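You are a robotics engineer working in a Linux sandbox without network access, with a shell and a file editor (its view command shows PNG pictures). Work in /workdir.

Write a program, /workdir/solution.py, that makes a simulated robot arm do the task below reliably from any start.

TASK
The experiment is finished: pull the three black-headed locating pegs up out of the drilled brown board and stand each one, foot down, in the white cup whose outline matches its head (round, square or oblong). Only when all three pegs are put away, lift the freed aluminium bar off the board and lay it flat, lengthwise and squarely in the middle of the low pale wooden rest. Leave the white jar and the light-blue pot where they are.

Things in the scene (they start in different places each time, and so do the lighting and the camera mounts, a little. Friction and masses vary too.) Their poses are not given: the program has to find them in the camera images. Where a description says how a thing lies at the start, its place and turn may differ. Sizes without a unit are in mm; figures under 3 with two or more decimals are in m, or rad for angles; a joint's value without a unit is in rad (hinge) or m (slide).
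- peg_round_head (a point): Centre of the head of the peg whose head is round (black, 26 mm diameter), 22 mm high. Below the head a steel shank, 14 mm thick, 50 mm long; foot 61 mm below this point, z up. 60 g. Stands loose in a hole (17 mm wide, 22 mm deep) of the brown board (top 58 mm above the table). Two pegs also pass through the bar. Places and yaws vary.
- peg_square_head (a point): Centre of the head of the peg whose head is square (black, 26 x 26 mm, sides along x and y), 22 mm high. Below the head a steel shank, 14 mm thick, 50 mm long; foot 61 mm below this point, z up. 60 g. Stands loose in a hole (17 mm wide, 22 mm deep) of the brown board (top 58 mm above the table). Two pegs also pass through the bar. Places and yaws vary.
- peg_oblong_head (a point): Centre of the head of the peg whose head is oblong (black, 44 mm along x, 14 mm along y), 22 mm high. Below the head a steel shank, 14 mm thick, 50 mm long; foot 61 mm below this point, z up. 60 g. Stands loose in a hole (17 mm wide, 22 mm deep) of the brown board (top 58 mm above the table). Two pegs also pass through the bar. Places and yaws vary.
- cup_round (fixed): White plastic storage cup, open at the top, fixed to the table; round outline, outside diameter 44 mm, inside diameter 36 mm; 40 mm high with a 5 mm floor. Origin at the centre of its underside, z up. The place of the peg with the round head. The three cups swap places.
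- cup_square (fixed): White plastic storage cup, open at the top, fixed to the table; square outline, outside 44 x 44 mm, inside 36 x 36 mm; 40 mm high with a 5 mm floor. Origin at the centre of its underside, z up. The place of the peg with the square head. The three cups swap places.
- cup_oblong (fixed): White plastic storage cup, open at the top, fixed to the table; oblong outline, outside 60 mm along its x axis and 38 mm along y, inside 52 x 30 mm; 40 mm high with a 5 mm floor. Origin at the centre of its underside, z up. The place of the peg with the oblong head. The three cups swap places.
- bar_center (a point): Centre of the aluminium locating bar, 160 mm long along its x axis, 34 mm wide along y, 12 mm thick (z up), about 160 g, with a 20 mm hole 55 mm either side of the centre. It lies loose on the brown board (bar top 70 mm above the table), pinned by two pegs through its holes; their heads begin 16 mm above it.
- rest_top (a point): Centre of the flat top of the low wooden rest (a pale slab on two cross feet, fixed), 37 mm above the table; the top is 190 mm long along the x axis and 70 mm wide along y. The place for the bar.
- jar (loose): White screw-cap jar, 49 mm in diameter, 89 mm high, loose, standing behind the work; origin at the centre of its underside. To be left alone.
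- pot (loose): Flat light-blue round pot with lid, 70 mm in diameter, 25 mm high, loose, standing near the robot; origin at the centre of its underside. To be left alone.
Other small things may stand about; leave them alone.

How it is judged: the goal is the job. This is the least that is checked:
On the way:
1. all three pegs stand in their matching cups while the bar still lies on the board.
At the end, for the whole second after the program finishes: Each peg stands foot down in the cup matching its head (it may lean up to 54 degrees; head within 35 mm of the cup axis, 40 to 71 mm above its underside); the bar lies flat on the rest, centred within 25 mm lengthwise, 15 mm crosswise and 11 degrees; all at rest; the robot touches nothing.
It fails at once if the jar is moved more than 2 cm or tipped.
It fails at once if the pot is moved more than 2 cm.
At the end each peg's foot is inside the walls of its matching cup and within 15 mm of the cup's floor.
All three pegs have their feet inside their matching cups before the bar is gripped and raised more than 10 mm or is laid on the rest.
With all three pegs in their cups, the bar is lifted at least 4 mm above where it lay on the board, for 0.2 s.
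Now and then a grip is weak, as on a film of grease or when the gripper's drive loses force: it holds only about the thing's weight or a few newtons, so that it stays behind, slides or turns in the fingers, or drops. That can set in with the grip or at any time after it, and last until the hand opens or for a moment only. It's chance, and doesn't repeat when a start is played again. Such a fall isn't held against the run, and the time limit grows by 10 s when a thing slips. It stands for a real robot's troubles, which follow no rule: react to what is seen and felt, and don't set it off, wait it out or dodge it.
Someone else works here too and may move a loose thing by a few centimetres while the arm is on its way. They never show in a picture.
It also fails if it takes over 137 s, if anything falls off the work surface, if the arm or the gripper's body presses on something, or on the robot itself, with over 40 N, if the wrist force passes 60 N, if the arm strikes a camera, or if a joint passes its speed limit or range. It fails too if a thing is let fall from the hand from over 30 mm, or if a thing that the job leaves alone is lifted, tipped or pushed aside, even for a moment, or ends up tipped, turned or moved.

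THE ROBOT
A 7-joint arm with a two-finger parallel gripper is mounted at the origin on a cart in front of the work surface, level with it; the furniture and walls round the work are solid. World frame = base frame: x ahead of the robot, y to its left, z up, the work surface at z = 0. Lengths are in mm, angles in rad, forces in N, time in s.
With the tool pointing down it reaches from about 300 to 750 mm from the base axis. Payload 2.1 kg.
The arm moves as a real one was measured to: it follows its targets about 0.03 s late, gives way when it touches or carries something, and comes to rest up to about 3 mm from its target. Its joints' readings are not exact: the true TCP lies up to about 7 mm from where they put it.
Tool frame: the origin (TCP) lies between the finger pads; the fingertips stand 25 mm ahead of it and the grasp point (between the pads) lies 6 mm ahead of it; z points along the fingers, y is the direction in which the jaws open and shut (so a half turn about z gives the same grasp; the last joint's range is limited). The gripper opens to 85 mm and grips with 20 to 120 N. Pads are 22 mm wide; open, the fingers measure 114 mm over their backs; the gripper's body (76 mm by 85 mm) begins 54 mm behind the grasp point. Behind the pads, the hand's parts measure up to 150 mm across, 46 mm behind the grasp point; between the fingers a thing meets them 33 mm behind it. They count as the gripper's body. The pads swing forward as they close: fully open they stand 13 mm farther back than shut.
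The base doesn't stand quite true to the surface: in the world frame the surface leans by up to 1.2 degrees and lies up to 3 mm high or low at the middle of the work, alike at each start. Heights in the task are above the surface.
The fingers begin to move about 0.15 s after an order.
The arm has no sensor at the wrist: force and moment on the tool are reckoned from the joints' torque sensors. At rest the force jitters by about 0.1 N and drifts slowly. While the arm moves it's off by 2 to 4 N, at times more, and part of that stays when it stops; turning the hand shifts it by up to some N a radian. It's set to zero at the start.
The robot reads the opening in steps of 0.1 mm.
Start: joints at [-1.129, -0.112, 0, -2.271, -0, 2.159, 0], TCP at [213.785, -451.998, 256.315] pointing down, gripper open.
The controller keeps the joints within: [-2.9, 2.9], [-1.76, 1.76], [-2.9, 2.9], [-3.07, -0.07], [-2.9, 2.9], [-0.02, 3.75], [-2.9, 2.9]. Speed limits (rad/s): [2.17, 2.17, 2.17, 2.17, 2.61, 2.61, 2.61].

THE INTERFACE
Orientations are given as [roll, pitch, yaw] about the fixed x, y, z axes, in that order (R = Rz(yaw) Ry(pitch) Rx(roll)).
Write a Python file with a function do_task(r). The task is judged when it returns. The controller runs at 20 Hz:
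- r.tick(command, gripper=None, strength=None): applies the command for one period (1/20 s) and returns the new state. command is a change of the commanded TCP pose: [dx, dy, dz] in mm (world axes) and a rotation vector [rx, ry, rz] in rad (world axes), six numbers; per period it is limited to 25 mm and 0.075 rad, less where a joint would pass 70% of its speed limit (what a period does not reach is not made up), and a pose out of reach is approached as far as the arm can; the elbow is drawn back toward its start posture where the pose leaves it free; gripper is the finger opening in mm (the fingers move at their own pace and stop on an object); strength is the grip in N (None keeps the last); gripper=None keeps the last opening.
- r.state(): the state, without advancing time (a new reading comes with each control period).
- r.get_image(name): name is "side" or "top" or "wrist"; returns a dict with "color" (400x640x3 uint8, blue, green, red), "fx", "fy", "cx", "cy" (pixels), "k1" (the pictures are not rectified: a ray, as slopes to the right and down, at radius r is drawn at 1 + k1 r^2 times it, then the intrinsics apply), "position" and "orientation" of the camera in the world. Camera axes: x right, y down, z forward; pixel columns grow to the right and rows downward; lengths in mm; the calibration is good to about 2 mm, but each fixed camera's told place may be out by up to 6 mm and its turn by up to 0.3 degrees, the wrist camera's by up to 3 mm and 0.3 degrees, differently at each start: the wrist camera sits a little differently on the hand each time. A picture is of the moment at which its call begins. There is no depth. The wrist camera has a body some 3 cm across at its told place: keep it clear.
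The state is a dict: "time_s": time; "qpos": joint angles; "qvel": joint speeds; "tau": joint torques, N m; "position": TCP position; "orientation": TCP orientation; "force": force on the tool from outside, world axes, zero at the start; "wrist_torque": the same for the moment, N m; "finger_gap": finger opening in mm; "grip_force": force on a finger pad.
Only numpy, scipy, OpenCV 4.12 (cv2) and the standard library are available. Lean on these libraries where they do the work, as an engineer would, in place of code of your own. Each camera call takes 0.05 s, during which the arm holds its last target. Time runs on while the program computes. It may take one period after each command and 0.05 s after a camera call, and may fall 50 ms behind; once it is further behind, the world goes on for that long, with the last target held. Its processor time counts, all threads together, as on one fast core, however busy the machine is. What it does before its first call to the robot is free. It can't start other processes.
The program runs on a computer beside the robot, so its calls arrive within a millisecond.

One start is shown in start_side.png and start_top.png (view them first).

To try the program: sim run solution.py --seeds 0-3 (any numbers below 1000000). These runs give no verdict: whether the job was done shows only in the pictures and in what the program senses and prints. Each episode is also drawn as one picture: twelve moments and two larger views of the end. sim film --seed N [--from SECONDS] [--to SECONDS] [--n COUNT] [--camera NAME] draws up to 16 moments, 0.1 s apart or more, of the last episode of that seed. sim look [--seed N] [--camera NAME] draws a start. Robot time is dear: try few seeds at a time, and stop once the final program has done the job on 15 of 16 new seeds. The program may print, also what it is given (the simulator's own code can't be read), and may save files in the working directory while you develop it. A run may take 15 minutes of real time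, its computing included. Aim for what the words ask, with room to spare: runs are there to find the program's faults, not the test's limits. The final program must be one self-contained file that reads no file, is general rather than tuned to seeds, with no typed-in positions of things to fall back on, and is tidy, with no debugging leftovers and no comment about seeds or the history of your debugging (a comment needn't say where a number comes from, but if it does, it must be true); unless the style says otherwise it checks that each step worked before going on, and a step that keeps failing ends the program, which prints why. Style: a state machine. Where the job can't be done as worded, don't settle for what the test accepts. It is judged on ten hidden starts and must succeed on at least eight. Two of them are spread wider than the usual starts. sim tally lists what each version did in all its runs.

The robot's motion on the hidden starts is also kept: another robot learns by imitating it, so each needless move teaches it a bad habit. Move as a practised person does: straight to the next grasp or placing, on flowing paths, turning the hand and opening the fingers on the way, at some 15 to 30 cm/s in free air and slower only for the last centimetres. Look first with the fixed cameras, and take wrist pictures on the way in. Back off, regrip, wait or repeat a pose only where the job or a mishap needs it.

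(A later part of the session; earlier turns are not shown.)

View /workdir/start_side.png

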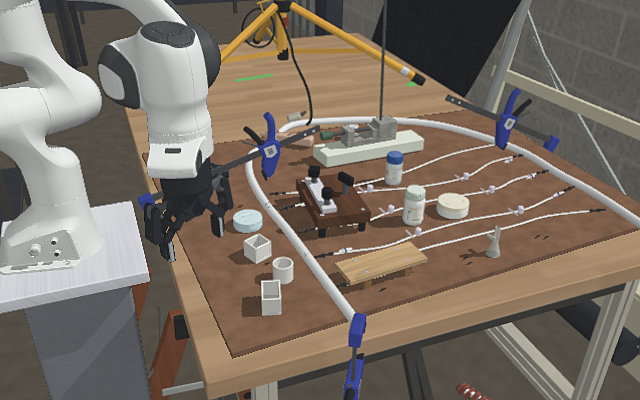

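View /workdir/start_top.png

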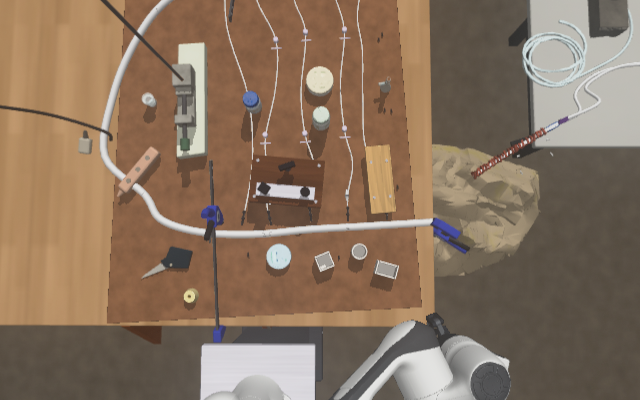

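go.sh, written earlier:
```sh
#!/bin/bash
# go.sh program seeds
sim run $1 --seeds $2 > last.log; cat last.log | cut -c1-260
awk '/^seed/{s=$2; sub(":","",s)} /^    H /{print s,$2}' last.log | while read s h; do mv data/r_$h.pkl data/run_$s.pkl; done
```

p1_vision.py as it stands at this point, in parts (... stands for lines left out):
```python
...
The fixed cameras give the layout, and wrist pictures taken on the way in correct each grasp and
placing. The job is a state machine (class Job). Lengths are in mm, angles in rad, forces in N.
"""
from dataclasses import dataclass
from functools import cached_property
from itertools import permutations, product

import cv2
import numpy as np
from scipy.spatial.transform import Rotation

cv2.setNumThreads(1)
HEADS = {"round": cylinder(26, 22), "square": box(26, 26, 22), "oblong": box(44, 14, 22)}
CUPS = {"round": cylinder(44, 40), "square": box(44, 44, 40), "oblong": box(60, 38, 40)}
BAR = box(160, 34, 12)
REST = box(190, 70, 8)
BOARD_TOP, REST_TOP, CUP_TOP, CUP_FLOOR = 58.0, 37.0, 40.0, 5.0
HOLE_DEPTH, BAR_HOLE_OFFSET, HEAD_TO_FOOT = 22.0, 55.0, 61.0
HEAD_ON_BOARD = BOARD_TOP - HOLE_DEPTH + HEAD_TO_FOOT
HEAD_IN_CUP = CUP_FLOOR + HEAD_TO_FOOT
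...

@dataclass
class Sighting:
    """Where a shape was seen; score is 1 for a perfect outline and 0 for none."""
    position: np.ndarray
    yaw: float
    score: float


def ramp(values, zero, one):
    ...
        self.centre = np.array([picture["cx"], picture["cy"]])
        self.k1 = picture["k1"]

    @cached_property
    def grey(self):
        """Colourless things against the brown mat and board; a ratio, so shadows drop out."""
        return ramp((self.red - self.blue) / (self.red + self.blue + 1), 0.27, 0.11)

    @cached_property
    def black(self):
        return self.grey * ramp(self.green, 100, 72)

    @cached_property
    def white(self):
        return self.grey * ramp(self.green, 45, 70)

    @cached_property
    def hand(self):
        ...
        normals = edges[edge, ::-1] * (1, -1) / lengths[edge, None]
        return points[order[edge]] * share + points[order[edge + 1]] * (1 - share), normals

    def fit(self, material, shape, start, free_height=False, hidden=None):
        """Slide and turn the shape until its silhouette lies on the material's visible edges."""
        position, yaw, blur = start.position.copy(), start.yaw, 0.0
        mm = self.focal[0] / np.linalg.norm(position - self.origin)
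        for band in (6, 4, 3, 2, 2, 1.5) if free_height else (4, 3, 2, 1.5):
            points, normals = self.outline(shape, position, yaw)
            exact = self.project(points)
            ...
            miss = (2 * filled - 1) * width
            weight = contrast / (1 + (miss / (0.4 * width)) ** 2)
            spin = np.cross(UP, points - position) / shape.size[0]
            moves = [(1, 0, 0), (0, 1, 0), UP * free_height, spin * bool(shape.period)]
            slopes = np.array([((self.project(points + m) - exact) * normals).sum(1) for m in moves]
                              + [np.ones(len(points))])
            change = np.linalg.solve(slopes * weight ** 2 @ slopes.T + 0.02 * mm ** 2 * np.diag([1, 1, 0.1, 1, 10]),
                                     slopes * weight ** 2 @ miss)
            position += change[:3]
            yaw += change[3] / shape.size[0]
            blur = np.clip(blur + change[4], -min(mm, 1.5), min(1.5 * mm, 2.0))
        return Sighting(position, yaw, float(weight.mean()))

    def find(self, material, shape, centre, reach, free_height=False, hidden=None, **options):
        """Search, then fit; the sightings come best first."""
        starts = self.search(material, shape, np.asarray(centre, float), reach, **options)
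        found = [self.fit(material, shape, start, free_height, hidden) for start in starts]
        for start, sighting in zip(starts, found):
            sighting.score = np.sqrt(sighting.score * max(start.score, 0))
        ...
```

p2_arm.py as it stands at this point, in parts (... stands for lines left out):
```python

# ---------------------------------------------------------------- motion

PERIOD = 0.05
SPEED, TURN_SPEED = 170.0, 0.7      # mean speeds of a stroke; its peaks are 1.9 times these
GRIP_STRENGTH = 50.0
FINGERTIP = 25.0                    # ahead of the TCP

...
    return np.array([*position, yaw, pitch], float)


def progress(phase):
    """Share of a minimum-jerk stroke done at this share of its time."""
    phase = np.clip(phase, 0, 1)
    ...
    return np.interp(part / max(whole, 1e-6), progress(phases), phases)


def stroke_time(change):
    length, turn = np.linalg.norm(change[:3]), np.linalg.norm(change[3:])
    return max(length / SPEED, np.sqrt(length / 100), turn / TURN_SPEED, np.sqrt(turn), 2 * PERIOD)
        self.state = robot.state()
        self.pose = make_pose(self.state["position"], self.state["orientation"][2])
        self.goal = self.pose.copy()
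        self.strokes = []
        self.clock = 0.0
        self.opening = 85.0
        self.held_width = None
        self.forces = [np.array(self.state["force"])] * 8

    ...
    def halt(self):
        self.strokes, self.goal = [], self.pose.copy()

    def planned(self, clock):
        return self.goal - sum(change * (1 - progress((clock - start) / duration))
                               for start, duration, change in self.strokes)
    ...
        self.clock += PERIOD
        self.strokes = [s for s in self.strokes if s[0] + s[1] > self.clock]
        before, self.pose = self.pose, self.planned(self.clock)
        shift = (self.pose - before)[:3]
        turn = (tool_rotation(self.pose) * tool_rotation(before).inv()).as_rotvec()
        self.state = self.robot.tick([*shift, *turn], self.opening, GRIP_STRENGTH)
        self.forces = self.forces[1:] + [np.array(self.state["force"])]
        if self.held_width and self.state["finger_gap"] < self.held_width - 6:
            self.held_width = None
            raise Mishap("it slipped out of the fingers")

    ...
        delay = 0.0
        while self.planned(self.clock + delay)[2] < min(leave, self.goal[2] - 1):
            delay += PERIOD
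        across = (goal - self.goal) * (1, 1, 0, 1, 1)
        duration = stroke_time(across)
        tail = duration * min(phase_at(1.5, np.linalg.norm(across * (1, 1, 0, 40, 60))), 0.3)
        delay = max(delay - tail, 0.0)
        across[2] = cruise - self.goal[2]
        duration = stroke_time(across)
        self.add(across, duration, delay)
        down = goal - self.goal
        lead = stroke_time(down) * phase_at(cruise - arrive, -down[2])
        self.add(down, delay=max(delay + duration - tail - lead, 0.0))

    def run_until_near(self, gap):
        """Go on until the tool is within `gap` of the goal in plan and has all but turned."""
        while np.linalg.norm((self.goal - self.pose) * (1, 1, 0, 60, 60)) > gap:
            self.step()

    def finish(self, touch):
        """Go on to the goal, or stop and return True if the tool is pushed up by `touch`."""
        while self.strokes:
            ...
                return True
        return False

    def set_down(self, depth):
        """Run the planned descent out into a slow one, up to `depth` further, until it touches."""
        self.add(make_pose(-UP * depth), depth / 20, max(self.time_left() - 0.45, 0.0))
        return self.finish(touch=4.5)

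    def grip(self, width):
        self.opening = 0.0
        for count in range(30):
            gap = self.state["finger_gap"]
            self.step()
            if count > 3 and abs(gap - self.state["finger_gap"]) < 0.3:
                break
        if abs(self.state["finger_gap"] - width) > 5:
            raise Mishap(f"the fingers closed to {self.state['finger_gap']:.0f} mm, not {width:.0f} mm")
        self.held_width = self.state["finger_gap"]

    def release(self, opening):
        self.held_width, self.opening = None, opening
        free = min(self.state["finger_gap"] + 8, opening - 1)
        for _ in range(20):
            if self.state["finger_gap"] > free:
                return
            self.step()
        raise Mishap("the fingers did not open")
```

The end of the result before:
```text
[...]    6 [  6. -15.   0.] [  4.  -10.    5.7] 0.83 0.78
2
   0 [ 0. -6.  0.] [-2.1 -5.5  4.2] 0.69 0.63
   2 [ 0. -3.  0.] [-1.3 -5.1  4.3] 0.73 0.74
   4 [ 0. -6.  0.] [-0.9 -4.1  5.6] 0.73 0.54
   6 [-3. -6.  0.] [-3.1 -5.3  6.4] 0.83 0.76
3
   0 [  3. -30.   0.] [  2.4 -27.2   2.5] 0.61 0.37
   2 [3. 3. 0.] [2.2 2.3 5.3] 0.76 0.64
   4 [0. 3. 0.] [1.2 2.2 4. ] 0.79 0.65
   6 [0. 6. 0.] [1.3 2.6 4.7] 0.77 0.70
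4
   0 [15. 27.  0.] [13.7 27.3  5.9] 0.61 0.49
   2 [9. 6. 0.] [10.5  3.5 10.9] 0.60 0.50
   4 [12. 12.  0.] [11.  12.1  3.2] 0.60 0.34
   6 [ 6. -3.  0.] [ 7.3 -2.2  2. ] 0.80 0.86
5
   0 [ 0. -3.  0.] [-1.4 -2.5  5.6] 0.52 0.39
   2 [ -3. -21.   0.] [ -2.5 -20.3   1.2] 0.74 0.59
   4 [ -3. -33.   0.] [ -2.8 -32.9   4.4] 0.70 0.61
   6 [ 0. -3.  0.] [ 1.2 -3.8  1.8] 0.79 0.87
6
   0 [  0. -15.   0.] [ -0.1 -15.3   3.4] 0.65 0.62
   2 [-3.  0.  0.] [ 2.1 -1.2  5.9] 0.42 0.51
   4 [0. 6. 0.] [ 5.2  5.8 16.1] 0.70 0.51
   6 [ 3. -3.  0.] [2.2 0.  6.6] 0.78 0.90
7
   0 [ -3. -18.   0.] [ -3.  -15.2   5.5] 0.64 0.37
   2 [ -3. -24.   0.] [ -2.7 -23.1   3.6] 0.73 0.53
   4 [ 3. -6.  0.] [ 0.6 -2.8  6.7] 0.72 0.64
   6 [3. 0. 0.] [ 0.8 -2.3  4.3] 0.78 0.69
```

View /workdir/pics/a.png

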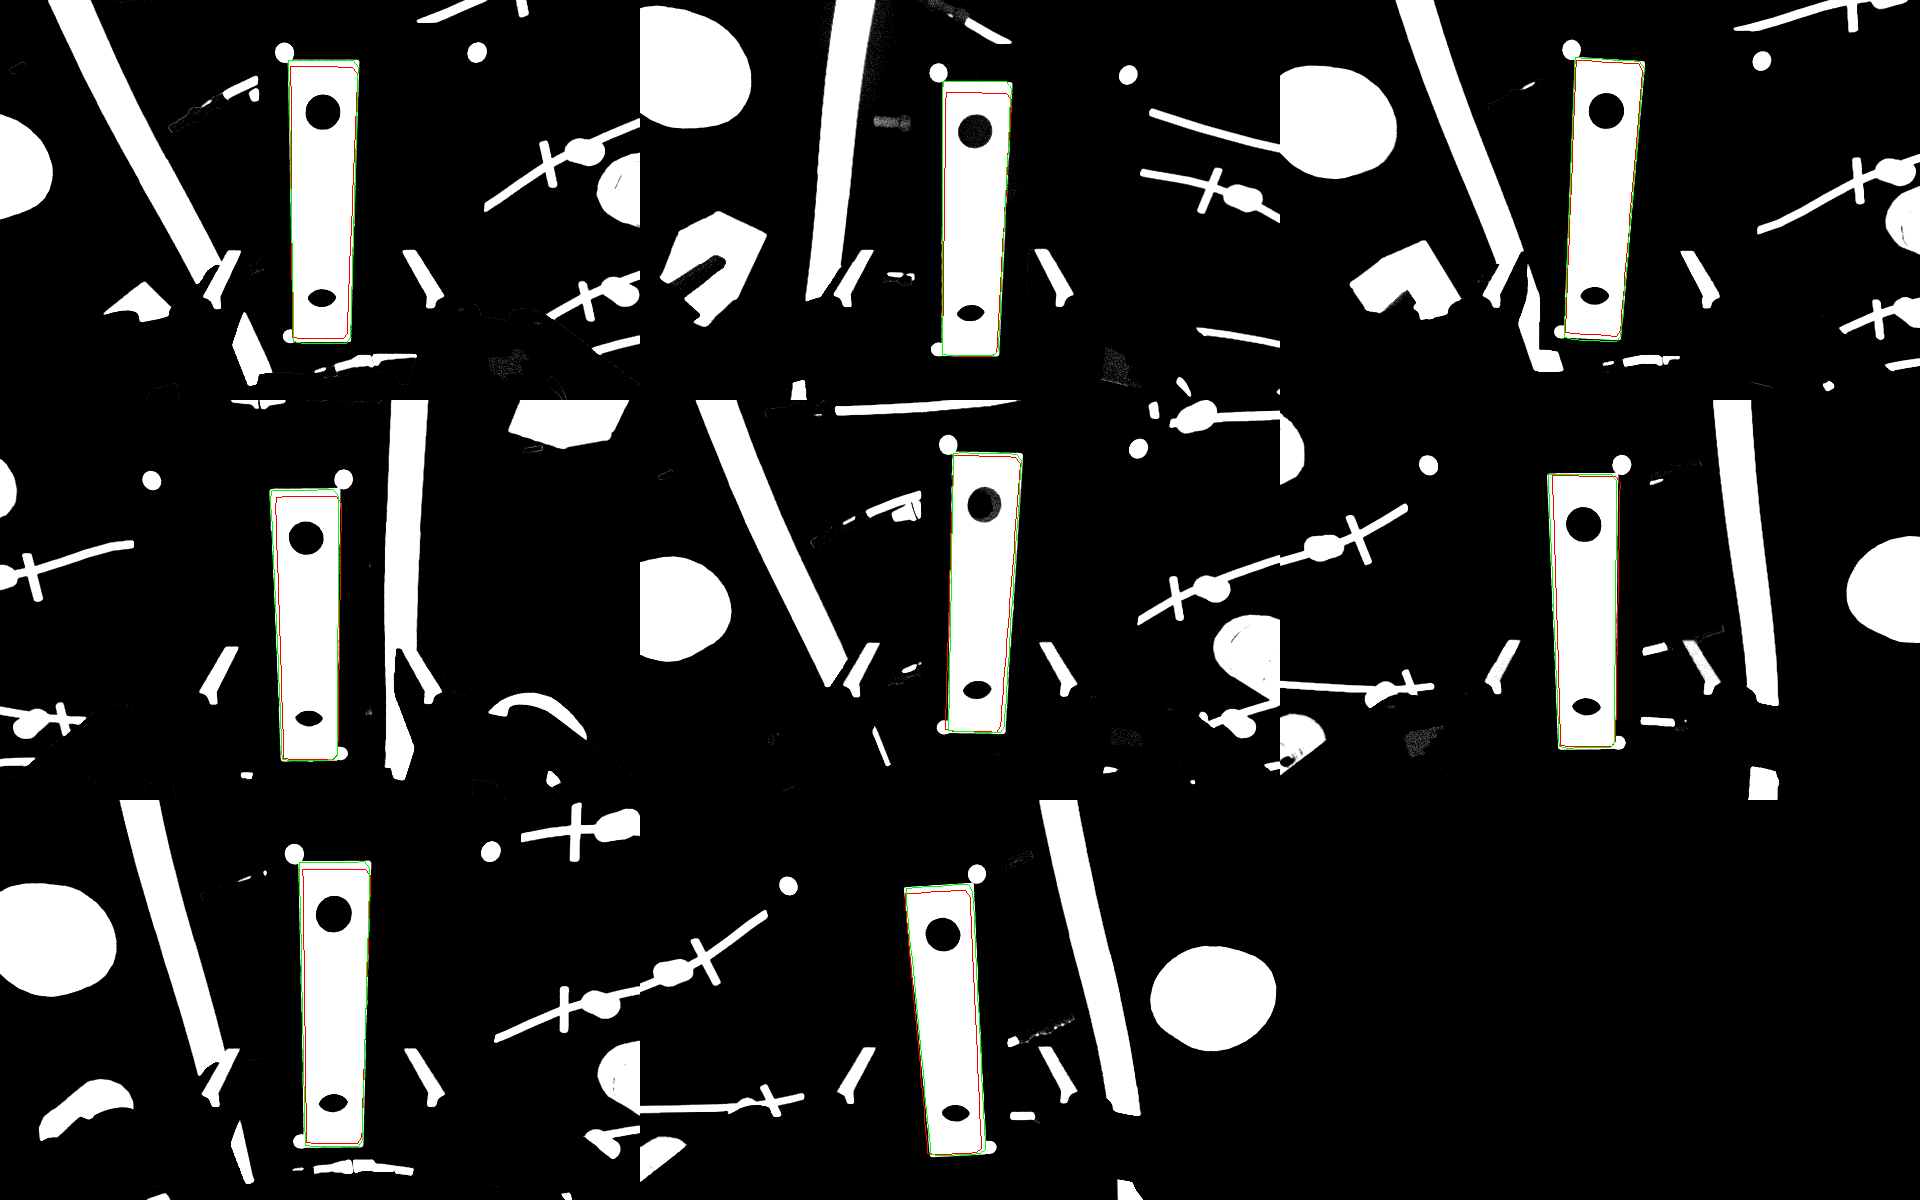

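```bash
cd /workdir; python3 - <<'E'
s=open('p1_vision.py').read()
def rp(a,b):
    global s
    assert a in s,a
    s=s.replace(a,b)
rp("start, free_height=False, hidden=None","start, hidden=None")
rp("reach, free_height=False, hidden","reach, hidden");rp("start, free_height, hidden","start, hidden")
rp("(6, 4, 3, 2, 2, 1.5) if free_height else (4, 3, 2, 1.5)","(5, 3, 2, 1.5)")
rp("UP * free_height, ","");rp("[1, 1, 0.1, 1, 10]","[1, 1, 1, 10]");rp("position += change[:3]","position[:2] += change[:2]");rp("change[3] / shape","change[2] / shape");rp("change[4]","change[3]")
rp('''    @cached_property
    def hand''','''    @cached_property
    def metal(self):
        """The white map with holes like those of the bar filled in."""
        contours, links = cv2.findContours(np.uint8(self.white > 0.5), cv2.RETR_CCOMP, cv2.CHAIN_APPROX_NONE)
        holes = [c for i, c in enumerate(contours) if links[0, i, 3] >= 0 and len(c) < 200]
        return cv2.drawContours(self.white.copy(), holes, -1, 1, cv2.FILLED)

    @cached_property
    def hand''')
rp('''    """Where a shape was seen; score is 1 for a perfect outline and 0 for none."""
    position: np.ndarray
    yaw: float
    score: float
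''','''    """Where a thing was seen. Its z axis leans by `lean` toward the direction `yaw`."""
    position: np.ndarray
    yaw: float
    score: float = 1.0      # 1 for a perfect outline, 0 for none
    lean: float = 0.0
''')
rp("REST = box(190, 70, 8)","REST = box(190, 70, 8)\nSHANK = cylinder(14, 50)\nJAR = cylinder(49, 89)")
rp("from scipy.spatial","from scipy.optimize import minimize\nfrom scipy.spatial")
rp("import dataclass","import dataclass, replace")
open('p1_vision.py','w').write(s)

s=open('p2_arm.py').read()
rp('''    def planned(''','''    def brake(self):
        """Drop the plan and come to rest along the second half of a stroke."""
        duration = 0.6
        change = (self.planned(self.clock + PERIOD) - self.pose) / PERIOD * duration / 1.875
        self.strokes, self.goal = [(self.clock - duration / 2, duration, change)], self.pose + change / 2

    def planned(''')
rp('''        shift = (self.pose - before)[:3]
        turn = (tool_rotation(self.pose) * tool_rotation(before).inv()).as_rotvec()
        self.state = self.robot.tick([*shift, *turn], self.opening, GRIP_STRENGTH)
''','''        command = way_to(self.pose, before[:3], tool_rotation(before))
        if self.strokes:
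            command += TRIM_GAIN * self.error
        self.state = self.robot.tick(command, self.opening, GRIP_STRENGTH)
        self.error = way_to(self.pose + (before - self.pose) * LAG / PERIOD, self.state["position"],
                            Rotation.from_euler("xyz", self.state["orientation"]))
''')
rp("        self.strokes = []\n","        self.error = np.zeros(6)\n        self.strokes = []\n")
rp("PERIOD = 0.05\n","PERIOD, LAG = 0.05, 0.03\nTRIM_GAIN = 0.04                    # share of the tracking error made up per period\n")
rp('''def progress(''','''def way_to(pose, position, rotation):
    """Shift and rotation vector that lead from a position and rotation to the pose."""
    return np.append(pose[:3] - position, (tool_rotation(pose) * rotation.inv()).as_rotvec())


def bearing(position):
    return np.arctan2(position[1], position[0])


def pad_setback(opening):
    """How far the fingertips stand back from where they are when shut."""
    return 13 * (max(opening - 10, 0) / 75) ** 2


def progress(''')
rp('''        duration = stroke_time(across)
        tail = duration * min(phase_at(1.5, np.linalg.norm(across * (1, 1, 0, 40, 60))), 0.3)
        delay = max(delay - tail, 0.0)
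        across[2] = cruise - self.goal[2]
        duration = stroke_time(across)
''','''        across[2] = cruise - self.goal[2]
        wrist_turn = abs(across[3] - bearing(goal) + bearing(self.goal))
        duration = max(stroke_time(across), wrist_turn / WRIST_SPEED)
        tail = duration * min(phase_at(1.5, spread(across)), 0.3)
        delay = max(delay - tail, 0.0)
''')
rp("across = (goal - self.goal) * (1, 1, 0, 1, 1)","across = goal - self.goal")
rp("SPEED, TURN_SPEED = 170.0, 0.7      #","SPEED, TURN_SPEED, WRIST_SPEED = 170.0, 0.7, 0.85   #")
rp("np.linalg.norm((self.goal - self.pose) * (1, 1, 0, 60, 60))","spread(self.goal - self.pose)")
rp('''def stroke_time''','''def spread(change):
    """About how far a change of pose moves the fingers in plan."""
    return np.linalg.norm(change * (1, 1, 0, 50, 60))


def stroke_time''')
rp('''    def finish(''','''    def steer(self, change, height):
        """Shift the goal, slowing the descent if need be so that the shift is made above `height`."""
        duration, wait = max(stroke_time(change), 0.3), PERIOD
        while wait < duration and self.planned(self.clock + wait)[2] > height:
            wait += PERIOD
        slow = np.clip(0.8 * duration / wait, 1, 4) if spread(change) > 6 else 1
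        self.strokes = [(self.clock - (self.clock - start) * slow, time * slow, way)
                        for start, time, way in self.strokes]
        self.add(change, duration)

    def finish(''')
a=s.index("    def set_down");
s=s[:a]+'''    def set_down(self, depth):
        """Run the planned descent out into a slow one, up to `depth` further; True if it touched."""
        self.add(make_pose(-UP * depth), depth / 17, max(self.time_left() - 0.5, 0.0))
        return self.finish(touch=4.5)

    def press_down(self, height, force):
        """Creep down toward `height` until the tool presses with `force` more than before the touch."""
        free = self.forces[0][2]
        self.add(make_pose(UP * (height - self.goal[2])), abs(height - self.goal[2]) / 20 + 0.2)
        while self.strokes and self.forces[-1][2] < free + force:
            self.step()
        self.halt()

    def grip(self, least, most):
        """Close on a thing, and check its width and the force on the pads."""
        self.opening = 0.0
        for count in range(25):
            gap = self.state["finger_gap"]
            self.step()
            if abs(gap - self.state["finger_gap"]) < 0.3 and (self.state["grip_force"] > FIRM or count > 9):
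                break
        if not least < self.state["finger_gap"] < most:
            raise Mishap(f"the fingers closed to {self.state['finger_gap']:.0f} mm")
        if self.state["grip_force"] < FIRM:
            raise Mishap("the grip is weak")
        self.held_width = self.state["finger_gap"]

    def release(self):
        """Open far enough to come away, and wait until the thing is free."""
        self.held_width, self.opening = None, min(self.state["finger_gap"] + 24, 85.0)
        free = min(self.state["finger_gap"] + 8, self.opening - 1)
        for _ in range(20):
            if self.state["finger_gap"] > free:
                return
            self.step()
        raise Mishap("the fingers did not open")
'''
rp("GRIP_STRENGTH = 50.0","GRIP_STRENGTH, FIRM = 50.0, 20.0")
rp("self.held_width and self.state[\"finger_gap\"] < self.held_width - 6:\n            self.held_width = None","self.holding and self.state[\"finger_gap\"] < 8:\n            self.holding = False")
rp("self.held_width = None","self.holding = False");rp('self.held_width = self.state["finger_gap"]',"self.holding = True");rp("self.held_width, self.opening = None,","self.holding, self.opening = False,")
open('p2_arm.py','w').write(s)
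E
cat > p1b_fallen.py <<'E'


# ---------------------------------------------------------------- finding a fallen thing

def blobs(mask, least_area):
    """Centres of the mask's patches, largest first."""
    _, _, stats, centres = cv2.connectedComponentsWithStats(np.uint8(mask))
    areas = stats[:, cv2.CC_STAT_AREA]
    return [centres[i] for i in np.argsort(-areas) if i and areas[i] >= least_area]

def locate_fallen(views,name,others):
    return None
E
cat > p2b_plan.py <<'E'


# ---------------------------------------------------------------- reach and clearance

JOINT_RANGE = np.array([[-2.9, 2.9], [-1.76, 1.76], [-2.9, 2.9], [-3.07, -0.07],
                        [-2.9, 2.9], [-0.02, 3.75], [-2.9, 2.9]])
LINKS = [(0, 333, 0), (0, 0, -1), (0, 316, 1), (82.5, 0, 1), (-82.5, 384, -1), (0, 0, 1), (88, 255.4, 1)]


def kinematics(joints):
    """TCP frame and Jacobian; LINKS holds modified DH lengths a, d and twists in quarter turns."""
    frame, frames = np.eye(4), []
    for (a, d, twist), angle in zip(LINKS, joints):
        c, s, ct, st = np.cos(angle), np.sin(angle), 1 - abs(twist), twist
        frame = frame @ np.array([[c, -s, 0, a], [s * ct, c * ct, -st, -d * st],
                                  [s * st, c * st, ct, d * ct], [0, 0, 0, 1]])
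        frames.append(frame)
    axes, origins = np.array(frames)[:, :3, 2], np.array(frames)[:, :3, 3]
    return frame, np.vstack([np.cross(axes, frame[:3, 3] - origins).T, axes.T])


def joints_after(joints, posture, start, goal):
    """The joints after a straight move between two poses, or None if they come near a limit."""
    for pose in np.linspace(start, goal, 30):
        frame, jacobian = kinematics(joints)
        inverse = np.linalg.pinv(jacobian)
        change = inverse @ way_to(pose, frame[:3, 3], Rotation.from_matrix(frame[:3, :3]))
        joints = joints + change + (np.eye(7) - inverse @ jacobian) @ (posture - joints) * 0.1
        margin = np.minimum(joints - JOINT_RANGE[:, 0], JOINT_RANGE[:, 1] - joints)
        if margin.min() < 0.12 or margin[3] < 0.7 < -joints[3] < 1.0 or np.abs(change).max() > 0.4:
            return None
    return joints


def hand_points(opening):
    """Points that fill the fingers, their links, the body, the camera and the wrist (tool frame)."""
    half = opening / 2
    blocks = [((-11, 11), (half, half + 9), (5, 25)), ((-13, 13), (half, half + 15), (-15, 5)),
              ((-20, 20), (half, half + 34), (-60, -18)), ((-40, 40), (0, 45), (-150, -48)),
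              ((-92, -40), (0, 25), (-145, -98)), ((-75, 75), (0, 75), (-300, -165))]
    side = np.array([point for block in blocks for point in
                     product(*(np.linspace(*ends, 4 + int(ends[1] - ends[0]) // 25) for ends in block))])
    return np.vstack([side, side * (1, -1, 1)])


class Terrain:
    """A cautious map of how high things stand, from the first top picture."""
    STEP = 2.5

    def __init__(self, top, shift):
        def mask(material, z, least):
            plan, _ = top.plan(material.astype(np.float32), np.array([500, 0, z]) - shift, 600, self.STEP)
            return cv2.morphologyEx(np.uint8(plan > 0.5), cv2.MORPH_OPEN, disc(least))

        def large(patches, length):
            _, labels, stats, _ = cv2.connectedComponentsWithStats(patches)
            return (labels > 0) & (stats[:, 2:4].max(1) * self.STEP > length)[labels]

        self.corner = np.array([500.0, 0.0]) - 600
        self.heights = mask(top.white, 15, 2) * np.float32(26)
        dark_or_blue = top.grey * (top.red < 85)
        self.heights[cv2.dilate(np.uint8(large(mask(dark_or_blue, 160, 0), 90)), disc(6)) > 0] = 210

    def add(self, points):
        """Enter a convex thing."""
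        hull = cv2.convexHull(np.int32(np.round((points[:, :2] - self.corner) / self.STEP)))
        patch = cv2.fillConvexPoly(np.zeros_like(self.heights), hull, float(points[:, 2].max()))
        self.heights = np.maximum(self.heights, patch)

    def under(self, points):
        cells = np.int32(np.round((points[..., :2] - self.corner) / self.STEP))
        cells = np.clip(cells, 0, len(self.heights) - 1)
        return self.heights[cells[..., 1], cells[..., 0]]

    def clash(self, pose, hand):
        """How deep the hand would reach into things; all but the fingers are to keep some room."""
        points = tool_rotation(pose).apply(hand) + pose[:3]
        return max(float((self.under(points) - points[:, 2] + 8 * (hand[:, 2] < -16)).max()), 0.0)
E
cat > p3_job.py <<'E'


# ---------------------------------------------------------------- the job

PAD_DEPTH = 16.0            # how far the fingertips go past the middle of a head
CRUISE, BAR_CRUISE, TILT_CRUISE, LOOKOUT = 178.0, 135.0, 200.0, 230.0   # TCP heights
MOST_TILT = np.radians(56)
LYING = np.radians(86)
MOST_MISHAPS = 5            # with any one thing
TIME_LIMIT = 130.0


@dataclass
class Grasp:
    pose: np.ndarray
    width: float
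    opening: float
    lean: float = 0.0       # of the thing, about the tool's pitch axis
    low: bool = False       # the fingertips go down to what the thing lies on
    direct: bool = True     # the thing can be put in its place without a regrip


def nearest_yaw(yaw, period, start, position):
    """The equivalent of `yaw` nearest to `start` that leaves the last joint room."""
    middle = bearing(position)
    if not period:
        return float(np.clip(start, middle - 1.8, middle + 1.8))
    options = start + wrap(yaw - start, period) + period * np.arange(-3, 4)
    return min((y for y in options if abs(y - middle) < 2.3), key=lambda y: abs(y - start))


def pads_at(point, depth, yaw, pitch):
    """The pose that puts the lowest part of the pads `depth` below the point."""
    pose = make_pose(point - UP * depth, yaw, pitch)
    pose[:3] -= tool_rotation(pose).apply((11 * np.clip(2 * pitch, -1, 1), 0, FINGERTIP))
    return pose


class Job:
    """The state machine: each state is a method that returns the next, or raises a Mishap."""

    def __init__(self, robot):
        self.robot = robot
        self.arm = Arm(robot)
        self.home, self.posture = self.arm.pose.copy(), np.array(self.arm.state["qpos"])
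        self.top = self.rest = self.board = self.jar = None
        self.things, self.cups = {}, {}
        self.corrections = []       # wrist camera's finding minus top camera's
        self.fallen = set()         # things whose sighting comes from the wrist camera
        self.done, self.confirmed = set(), set()
        self.name, self.grasp, self.in_hand = "layout", None, None
        self.mishaps = Counter()

    def run(self):
        state = self.survey
        while state:
            try:
                state = state()
            except Mishap as mishap:
                print(f"{self.arm.state['time_s']:.1f} s, {self.name}, {state.__name__}: {mishap}")
                self.mishaps[self.name] += 1
                state = self.recover
            if self.mishaps[self.name] > MOST_MISHAPS:
                return print(f"Stopped: this step keeps failing ({self.name}).")
            if state and self.arm.state["time_s"] > TIME_LIMIT and not self.arm.holding:
                return print("Stopped: out of time.")
        return print("Done: the pegs stand in their cups and the bar lies on the rest.")

    # ---- states

    def survey(self):
        top, side = self.look("top"), self.look("side")
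        bars = find_in_reach(top, top.grey, BAR, BAR_ON_BOARD, 4)
        rests = find_in_reach(top, top.wood, REST, REST_TOP - 4, 4)
        self.top, self.cups = top, find_cups(top, side)
        if not (bars and rests and self.cups):
            raise Mishap("the bar, the rest or a cup is not in sight")
        self.rest, self.things = rests[0], {**find_pegs(top, bars[0]), "bar": bars[0]}
        self.board = board_outline(self.things)
        if min(s.score for s in (self.rest, *self.things.values(), *self.cups.values())) < 0.2:
            raise Mishap("the things cannot be made out")
        return self.choose

    def choose(self):
        """Pegs nearest the cups go first, so that none is carried past another; then the bar."""
        cups = np.mean([cup.position for cup in self.cups.values()], axis=0)
        left = [kind for kind in HEADS if kind not in self.done]
        self.name = min(left, key=lambda kind: distance(self.things[kind].position, cups), default="bar")
        return self.reach

    def reach(self):
        """Bring the open fingers round a thing that stands or lies level, looking on the way in."""
        arm, thing, is_bar = self.arm, self.where(self.name), self.name == "bar"
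        shape = BAR if is_bar else HEADS[self.name]
        yaw = nearest_yaw(thing.yaw, shape.period, arm.goal[3], thing.position)
        pose = pads_at(thing.position, -4 if is_bar else PAD_DEPTH, yaw, 0)
        self.grasp = Grasp(pose, shape.size[1], shape.size[1] + 26, low=is_bar)
        above = thing.position[2] + shape.size[2] / 2 + FINGERTIP
        if spread(pose - arm.goal) > 15:
            arm.travel(pose, arm.pose[2] + 38, BAR_CRUISE + 20 if is_bar else CRUISE - 8, above + 30)
            arm.run_until_near(150)
            arm.opening = self.grasp.opening
            arm.run_until_near(12)
            view = self.look("wrist")
        else:
            arm.opening = self.grasp.opening
            arm.add(make_pose(at_height(pose, above + 45), yaw) - arm.goal, 0.9)
            arm.finish()
            view = self.look("wrist")
            arm.add(pose - arm.goal)
        if is_bar:
            yaws = thing.yaw + 0.08 * np.arange(-6, 7)
            seen = view.find(view.metal, BAR, thing.position, 60, view.hand, yaws=yaws, step=3)[0]
        else:
            seen = view.find(view.black, shape, thing.position, 24)[0]
        if seen.score < 0.35:
            self.grasp = None
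            raise Mishap("it is not where it was")
        change = make_pose(seen.position - thing.position, wrap(seen.yaw - thing.yaw, shape.period))
        arm.steer(change, above)
        self.grasp.pose = pose + change
        if not is_bar and self.name not in self.fallen:
            self.corrections.append(seen.position - self.things[self.name].position)
        self.things[self.name] = seen
        self.fallen.add(self.name)
        return self.take

    def take(self):
        arm, grasp, thing = self.arm, self.grasp, self.things[self.name]
        if not grasp.low:
            if arm.finish():
                raise Mishap("the fingers met something on the way down")
        elif arm.set_down(20):
            swing = (pad_setback(grasp.opening) - pad_setback(grasp.width)) * np.cos(grasp.pose[4])
            arm.add(make_pose(UP * (arm.state["position"][2] + swing + 1 - arm.goal[2])), 0.25)
        if self.name == "bar":
            arm.opening = 0.0
            arm.step()
            doubtful = self.pegs_in_doubt()
            if doubtful:
                self.name, self.grasp = doubtful[0], None
                self.done.remove(self.name)
                raise Mishap("the peg does not show in its cup")
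            arm.grip(28, 39)
        else:
            arm.grip(*((10, grasp.opening - 3) if thing.lean else (grasp.width - 5, grasp.width + 4)))
        self.in_hand = tool_rotation(arm.goal).inv().apply(thing.position - arm.goal[:3]) * (1, 0, 1)
        if self.name == "bar":
            self.in_hand[2] = FINGERTIP - 6
            return self.lay_bar
        return self.stand_peg if grasp.direct else self.move_clear

    def stand_peg(self):
        """Carry the peg to its cup and lower it until its foot is felt on the cup's floor."""
        arm, cup = self.arm, self.corrected(self.cups[self.name])
        head = at_height(cup.position, HEAD_IN_CUP + 8)
        if self.grasp.lean:
            pose = self.tilted_placing(head)
            arm.travel(pose, 130, TILT_CRUISE, pose[2] + 75)
        else:
            pose = self.holding_at(head, nearest_yaw(0, 0, arm.goal[3], head), 0)
            cruise = self.carry_height(head)
            arm.travel(pose, cruise - 28, cruise, pose[2] + 58)
        arm.run_until_near(12)
        view = self.look("wrist")
        seen = view.find(view.white, CUPS[self.name], cup.position, 15, view.hand, yaws=[cup.yaw])[0]
        if seen.score > 0.35:
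            arm.steer(make_pose(seen.position - cup.position), pose[2] + 32)
            if not self.grasp.lean:
                self.corrections.append(seen.position - self.cups[self.name].position)
        pose = arm.goal.copy()
        for aside in (8, -8, 15, -15, None):
            touched = arm.set_down(22)
            if not touched or arm.state["position"][2] < pose[2] + 18:
                break
            if aside is None:
                raise Mishap("the foot keeps landing on the rim")
            clear = arm.pose[2] + 10
            arm.travel(pose + make_pose(turn_z(pose[3])[:, 0] * aside), clear, clear, clear)
            arm.run_until_near(1)
        arm.release()
        self.things[self.name] = Sighting(at_height(cup.position, HEAD_IN_CUP), pose[3])
        if not touched:
            raise Mishap("the cup's floor was not felt")
        self.done.add(self.name)
        return self.choose

    def lay_bar(self):
        arm, rest = self.arm, self.corrected(self.rest)
        yaw = nearest_yaw(rest.yaw, np.pi, arm.goal[3], rest.position)
        pose = self.holding_at(at_height(rest.position, BAR_ON_REST + 11), yaw, arm.goal[4] - self.grasp.lean)
        cruise = BAR_CRUISE + 80 * abs(np.sin(self.grasp.lean))
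        arm.travel(pose, cruise - 35, cruise, pose[2] + 30)
        arm.run_until_near(12)
        if not arm.set_down(22):
            raise Mishap("the rest was not felt")
        if arm.state["position"][2] > pose[2]:
            arm.press_down(pose[2] - 10, 18)    # levels a bar that has turned in the fingers
        arm.release()
        self.things["bar"] = Sighting(at_height(rest.position, BAR_ON_REST), rest.yaw)
        self.grasp = None
        return self.check_bar

    def check_bar(self):
        arm, rest = self.arm, self.corrected(self.rest)
        arm.travel(make_pose(at_height(rest.position, CRUISE - 20), arm.goal[3]), 90, CRUISE - 20, CRUISE - 20)
        arm.finish()
        view = self.look("wrist")
        yaws = rest.yaw + 0.08 * np.arange(-4, 5)
        bar = view.find(view.metal, BAR, self.things["bar"].position, 50, view.hand, yaws=yaws, step=2)[0]
        if bar.score < 0.35:
            raise Mishap("the bar is not on the rest")
        slab = np.maximum(view.wood, view.metal)
        seen = view.find(slab, REST, rest.position, 10, view.hand, yaws=[rest.yaw], step=2)[0]
        if seen.score > 0.4:
            self.rest, rest = replace(seen, position=self.rest.position + seen.position - rest.position), seen
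        along, across, _ = (bar.position - rest.position) @ turn_z(rest.yaw)
        skew = np.degrees(wrap(bar.yaw - rest.yaw, np.pi))
        print(f"The bar lies {along:.1f} mm along, {across:.1f} mm across and {skew:.1f} degrees off the middle.")
        self.things["bar"] = bar
        if abs(along) < 14 and abs(across) < 8 and abs(skew) < 6:
            return None
        self.mishaps["bar"] += 1
        return self.reach

    def recover(self):
        """Stop. Try again if the hand is still at the thing's place; otherwise go and find the thing."""
        arm = self.arm
        if self.name == "layout":
            return self.survey
        arm.brake()
        if arm.holding:
            return self.lay_bar if self.name == "bar" else self.move_clear
        if self.grasp and not self.things[self.name].lean and distance(arm.pose, self.grasp.pose) < 8:
            return self.reach
        if self.grasp:
            self.things[self.name] = Sighting(arm.pose[:3].copy(), 0.0)
        arm.release()
        return self.search

    def search(self):
        """Find the thing where it was lost or, failing that, where the top picture has changed."""
        for spot in self.likely_spots():
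            found = self.inspect(spot)
            if found:
                break
        else:
            self.grasp = None
            raise Mishap("it cannot be found")
        self.things[self.name] = found
        self.fallen.add(self.name)
        if self.name != "bar" and self.stands_in_cup(found):
            self.done.add(self.name)
            self.confirmed.add(self.name)
            return self.choose
        return self.reach_fallen if found.lean else self.reach

    def reach_fallen(self):
        """Bring the fingers round a thing that lies askew, by the grasp that has most room."""
        arm, thing, terrain = self.arm, self.things[self.name], self.terrain()
        options = bar_grasps(thing) if self.name == "bar" else peg_grasps(thing, terrain)
        hands = {opening: hand_points(opening) for opening in {grasp.opening for _, grasp in options}}
        clashes = [terrain.clash(grasp.pose, hands[grasp.opening]) for _, grasp in options]
        ranked = sorted(zip(options, clashes), key=lambda option: option[0][0] + option[1])
        self.grasp = next((grasp for (_, grasp), clash in ranked if clash < 30 and self.can_reach(grasp.pose)), None)
        if not self.grasp:
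            raise Mishap("there is no room to grasp it")
        arm.opening = self.grasp.opening
        pose = self.grasp.pose + make_pose(UP * 10 * self.grasp.low)
        arm.travel(pose, 0, TILT_CRUISE - 30, 130)
        arm.run_until_near(3)
        return self.take

    def move_clear(self):
        """Lay the peg on open ground, pointing so that a tilted hand can take it and stand it up."""
        arm, peg, terrain = self.arm, self.things[self.name], self.terrain()
        pitch = self.grasp.pose[4]
        if self.grasp.lean:
            pitch += np.sign(self.grasp.lean) * LYING - self.grasp.lean
        hand, wide_hand = hand_points(self.grasp.opening), hand_points(85)
        ground = cylinder(100, 0).points * np.linspace(0, 1, 6)[:, None, None]
        height = 13 if peg.lean else HEAD_TO_FOOT
        spots = [at_height(peg.position, height) + (x, y, 0) for x, y in product(range(-240, 241, 15), repeat=2)]
        spots = [spot for spot in spots if self.within_work(spot) and not terrain.under(ground + spot).any()]
        turns = np.radians(np.arange(-180, 180, 30))
        for spot, turn in sorted(product(spots, turns), key=lambda o: distance(o[0], peg.position) + 50 * abs(o[1])):
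            head = spot + turn_z(peg.yaw + turn)[:, 0] * 20
            pose = self.holding_at(head, about_bearing(self.grasp.pose[3] + turn, head), pitch)
            regrip = pads_at(head, 11, about_bearing(peg.yaw + turn, head), LYING / 2)
            if (terrain.clash(pose, hand) < 6 and not terrain.clash(regrip, wide_hand)
                    and self.can_reach(pose) and self.can_reach(regrip)):
                break
        else:
            raise Mishap("there is no open ground to lay it on")
        arm.travel(pose + make_pose(UP * 10), 130, CRUISE, 130)
        arm.run_until_near(12)
        arm.set_down(26)
        arm.release()
        self.things[self.name] = Sighting(head, 0.0)
        return self.search

    # ---- what the states draw on

    def look(self, camera):
        return View(self.robot.get_image(camera))

    def shift(self):
        """What to add to a place seen from the top to get it in the arm's own reckoning."""
        return np.mean(self.corrections, axis=0) if self.corrections else np.zeros(3)

    def corrected(self, sighting):
        return replace(sighting, position=sighting.position + self.shift())

    def where(self, name):
        return self.things[name] if name in self.fallen else self.corrected(self.things[name])

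    def other_pegs(self):
        return [self.where(kind).position for kind in HEADS if kind != self.name]

    def holding_at(self, position, yaw, pitch):
        """The pose that brings the held thing to this position."""
        pose = make_pose(position, yaw, pitch)
        pose[:3] -= tool_rotation(pose).apply(self.in_hand)
        return pose

    def carry_height(self, goal):
        """A TCP height at which a hanging peg clears the pegs along its way."""
        way = np.linspace(self.arm.pose[:3], goal, 40)
        passed = [head[2] for head in self.other_pegs() if min(distance(head, p) for p in way) < 45]
        return max([CRUISE] + [z + HEAD_TO_FOOT + 40 for z in passed])

    def can_reach(self, pose):
        return joints_after(np.array(self.arm.state["qpos"]), self.posture, self.arm.pose, pose) is not None

    def within_work(self, position):
        corners = np.vstack([self.board, self.rest.position, *(cup.position for cup in self.cups.values())])
        hull = cv2.convexHull(np.float32(corners[:, :2]))
        return cv2.pointPolygonTest(hull, (float(position[0]), float(position[1])), True) > -70

    def terrain(self):
        terrain = Terrain(self.top, self.shift())
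        terrain.add(self.board + self.shift())
        jars = find_in_reach(self.top, self.top.white, JAR, JAR.size[2] / 2, 6)
        jars = [jar for jar in jars if jar.score > 0.5
                and all(distance(jar.position, cup.position) > 30 for cup in self.cups.values())]
        fixed = [(REST, self.rest), *zip(CUPS.values(), self.cups.values()), *product([JAR], jars)]
        for shape, sighting in fixed:
            terrain.add(shape.at(self.corrected(sighting).position, sighting.yaw))
        for head in self.other_pegs():
            terrain.add(cylinder(50, 22).at(head, 0))
        if self.name != "bar":
            terrain.add(BAR.at(self.where("bar").position, self.things["bar"].yaw))
        return terrain

    def tilted_placing(self, head):
        """The pose with least turning in which the tilted hand has room to hold the peg upright there."""
        terrain, hand = self.terrain(), hand_points(self.grasp.opening)
        pitch = self.grasp.pose[4] - self.grasp.lean
        poses = [self.holding_at(head, bearing(head) + yaw, pitch) for yaw in np.linspace(-3, 3, 25)]
        poses.sort(key=lambda pose: terrain.clash(pose - make_pose(UP * 8), hand) + abs(pose[3] - self.arm.goal[3]))
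        for pose in poses:
            if self.can_reach(pose):
                return pose
        raise Mishap("the tilted hand cannot reach the cup")

    def pegs_in_doubt(self):
        """The pegs whose heads neither fixed camera shows over their cups."""
        doubtful = [kind for kind in HEADS if kind not in self.confirmed]
        for camera in ("side", "top"):
            if doubtful:
                view = self.look(camera)
                doubtful = [kind for kind in doubtful if view.search(
                    view.black, HEADS[kind], at_height(self.cups[kind].position, HEAD_IN_CUP), 36,
                    step=3)[0].score < 0.3]
        return doubtful

    def stands_in_cup(self, peg):
        foot = peg.position - HEAD_TO_FOOT * peg.axis()
        return distance(foot, self.corrected(self.cups[self.name]).position) < 22 and foot[2] < 28 and peg.lean < 0.9

    def likely_spots(self):
        yield self.where(self.name).position
        self.arm.travel(self.home, CRUISE - 30, self.home[2], self.home[2])
        self.arm.finish()
        top = self.look("top")
        new = top.white - self.top.white if self.name == "bar" else top.black - self.top.black
        rays = [top.ray(pixel) for pixel in blobs(new > 0.5, 25)]
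        spots = [top.origin + ray * (40 - top.origin[2]) / ray[2] + self.shift() for ray in rays]
        yield from [spot for spot in spots if 280 < distance(spot, (0, 0)) < 760 and distance(spot, self.home) > 90
                    and all(distance(spot, head) > 22 for head in self.other_pegs())][:2]

    def inspect(self, spot):
        """Pass over the spot, and find the thing from two wrist pictures."""
        arm, views = self.arm, []
        yaw = nearest_yaw(0, 0, arm.goal[3], spot)
        stations = [at_height(spot, LOOKOUT) + turn_z(yaw) @ (35, aside, 0) for aside in (-50, 50)]
        for station in sorted(stations, key=lambda station: distance(station, arm.goal)):
            station[:2] *= min(1, 720 / distance(station, (0, 0)))
            arm.travel(make_pose(station, yaw), CRUISE - 30, LOOKOUT, LOOKOUT)
            arm.run_until_near(40)
            while arm.pose[2] < CRUISE - 30:
                arm.step()
            arm.opening = 85.0
            arm.finish()
            views.append(self.look("wrist"))
        return locate_fallen(views, self.name, self.other_pegs())


def do_task(r):
    Job(r).run()
E
cat >> p1_vision.py <<'E'


def board_outline(things):
    """Corners of the board's top: it reaches some way past the bar's ends and past the holes."""
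    bar, frame = things["bar"], turn_z(things["bar"].yaw)
    across = [(things[kind].position - bar.position) @ frame[:, 1] for kind in HEADS]
    corners = product((-102, 102), (min(across) - 36, max(across) + 36), [BOARD_TOP - BAR_ON_BOARD])
    return np.array(list(corners)) @ frame.T + bar.position
E
python3 - <<'E'
s=open('p1_vision.py').read()
s=s.replace("from dataclasses","from collections import Counter\nfrom dataclasses").replace('''    lean: float = 0.0
''','''    lean: float = 0.0
    width: float = 0.0      # of a leaning thing, measured level and across its length

    def axis(self):
        return turn_z(self.yaw) @ (np.sin(self.lean), 0, np.cos(self.lean))
''')
open('p1_vision.py','w').write(s)
s=open('p2_arm.py').read();s=s.replace("def finish(self, touch)","def finish(self, touch=10.0)");open('p2_arm.py','w').write(s)
E
cat > drop.py <<'E'

# ---- development only: forces one drop, to exercise the recovery
_tick=_Rec.tick
def _t(s,c,gripper=None,strength=None):
    if not hasattr(s,'plan'):
        g=np.random.default_rng(int(_hl.md5(s.I[0][2]['position'].tobytes()).hexdigest()[:6],16))
        s.plan=(int(g.choice(_WHICH)),int(g.integers(*_WHEN)));s.n=-1;s.k=0;s.prev=False;print('DROP plan',s.plan)
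    h=_JOB[0].arm.holding
    if h and not s.prev: s.n+=1;s.k=0
    s.prev=h;s.k+=1
    if h and s.n==s.plan[0] and s.plan[1]<=s.k<s.plan[1]+4:
        if s.k==s.plan[1]: s.g=s.r.state()['finger_gap']+5
        gripper=s.g
    return _tick(s,c,gripper,strength)
_Rec.tick=_t
E
cat >> rec.py <<'E'
_JOB=[]
_init=Job.__init__
def _i(s,r): _JOB[:]=[s]; _init(s,r)
Job.__init__=_i
_find=View.find
_S=[]
def _f(s,m,sh,c,*a,**k):
    o=_find(s,m,sh,c,*a,**k)
    if s.focal[0]<400: _S.append('%.2f/%.0f'%(o[0].score,distance(o[0].position,c)))
    return o
View.find=_f
def _wrap(n):
    f=getattr(Job,n)
    def g(s):
        try: return f(s)
        finally:
            if sum(s.mishaps.values()): print('   %.1f after'%s.arm.state['time_s'],n,s.name,s.arm.pose,*( [s.things[s.name]] if n=='search' else [s.grasp] if n=='reach_fallen' else [s.arm.state['finger_gap'],s.in_hand] if n=='take' else []))
            if n=='check_bar': print(*_S); _S.clear()
    g.__name__=n; setattr(Job,n,g)
for _n in 'reach take stand_peg lay_bar check_bar search reach_fallen move_clear'.split(): _wrap(_n)
E
cat > mk.sh <<'E'
cat p1_vision.py p1b_fallen.py p2_arm.py p2b_plan.py p3_job.py > solution.py
cat solution.py rec.py > dev.py
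(cat dev.py drop.py; echo "_WHICH=[0,1,2];_WHEN=(8,42)") > dev_peg.py
(cat dev.py drop.py; echo "_WHICH=[3];_WHEN=(12,42)") > dev_bar.py
E
sh mk.sh; ./go.sh dev.py 8-11
```

```text
seed 8: ran (28.07 s, 0.23 s of it while the program computed)
  peaks (forces smoothed over 0.04 s; joint_speed as a share of its limit): {'wrist_N': 11.16, 'joint_speed': 0.39}
  printed:
    The bar lies 1.8 mm along, 1.3 mm across and -0.1 degrees off the middle.
    0.79/2 0.83/1 0.75/4 0.84/1 0.74/3 0.89/1 0.85/2 0.85/2 0.68/1
    Done: the pegs stand in their cups and the bar lies on the rest.
    H 4cdb39 end 26.675
seed 9: ran (29.07 s, 0.22 s of it while the program computed)
  peaks (forces smoothed over 0.04 s; joint_speed as a share of its limit): {'wrist_N': 9.68, 'joint_speed': 0.62}
  printed:
    The bar lies -1.5 mm along, 1.7 mm across and -0.9 degrees off the middle.
    0.79/5 0.85/2 0.78/2 0.81/1 0.65/1 0.84/2 0.63/0 0.82/3 0.63/1
    Done: the pegs stand in their cups and the bar lies on the rest.
    H 7d070d end 27.6667
seed 10: ran (28.38 s, 0.23 s of it while the program computed)
  peaks (forces smoothed over 0.04 s; joint_speed as a share of its limit): {'wrist_N': 9.74, 'joint_speed': 0.6}
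  printed:
    The bar lies 6.3 mm along, 1.8 mm across and -0.8 degrees off the middle.
    0.76/8 0.84/2 0.80/2 0.79/1 0.77/2 0.73/2 0.82/2 0.85/5 0.69/2
    Done: the pegs stand in their cups and the bar lies on the rest.
    H 3b4bb2 end 26.9833
seed 11: ran (28.12 s, 0.22 s of it while the program computed)
  peaks (forces smoothed over 0.04 s; joint_speed as a share of its limit): {'wrist_N': 11.56, 'joint_speed': 0.64}
  printed:
    The bar lies 2.1 mm along, 2.2 mm across and -0.7 degrees off the middle.
    0.75/11 0.77/2 0.79/2 0.69/3 0.84/2 0.77/2 0.84/2 0.85/1 0.72/4
    Done: the pegs stand in their cups and the bar lies on the rest.
    H f2077a end 26.7167
seed 8 drawn, picture: /workdir/pics/film_37_8.png
seed 9 drawn, picture: /workdir/pics/film_37_9.png
seed 10 drawn, picture: /workdir/pics/film_37_10.png
seed 11 drawn, picture: /workdir/pics/film_37_11.png
4 run
```

View /workdir/pics/film_37_10.png

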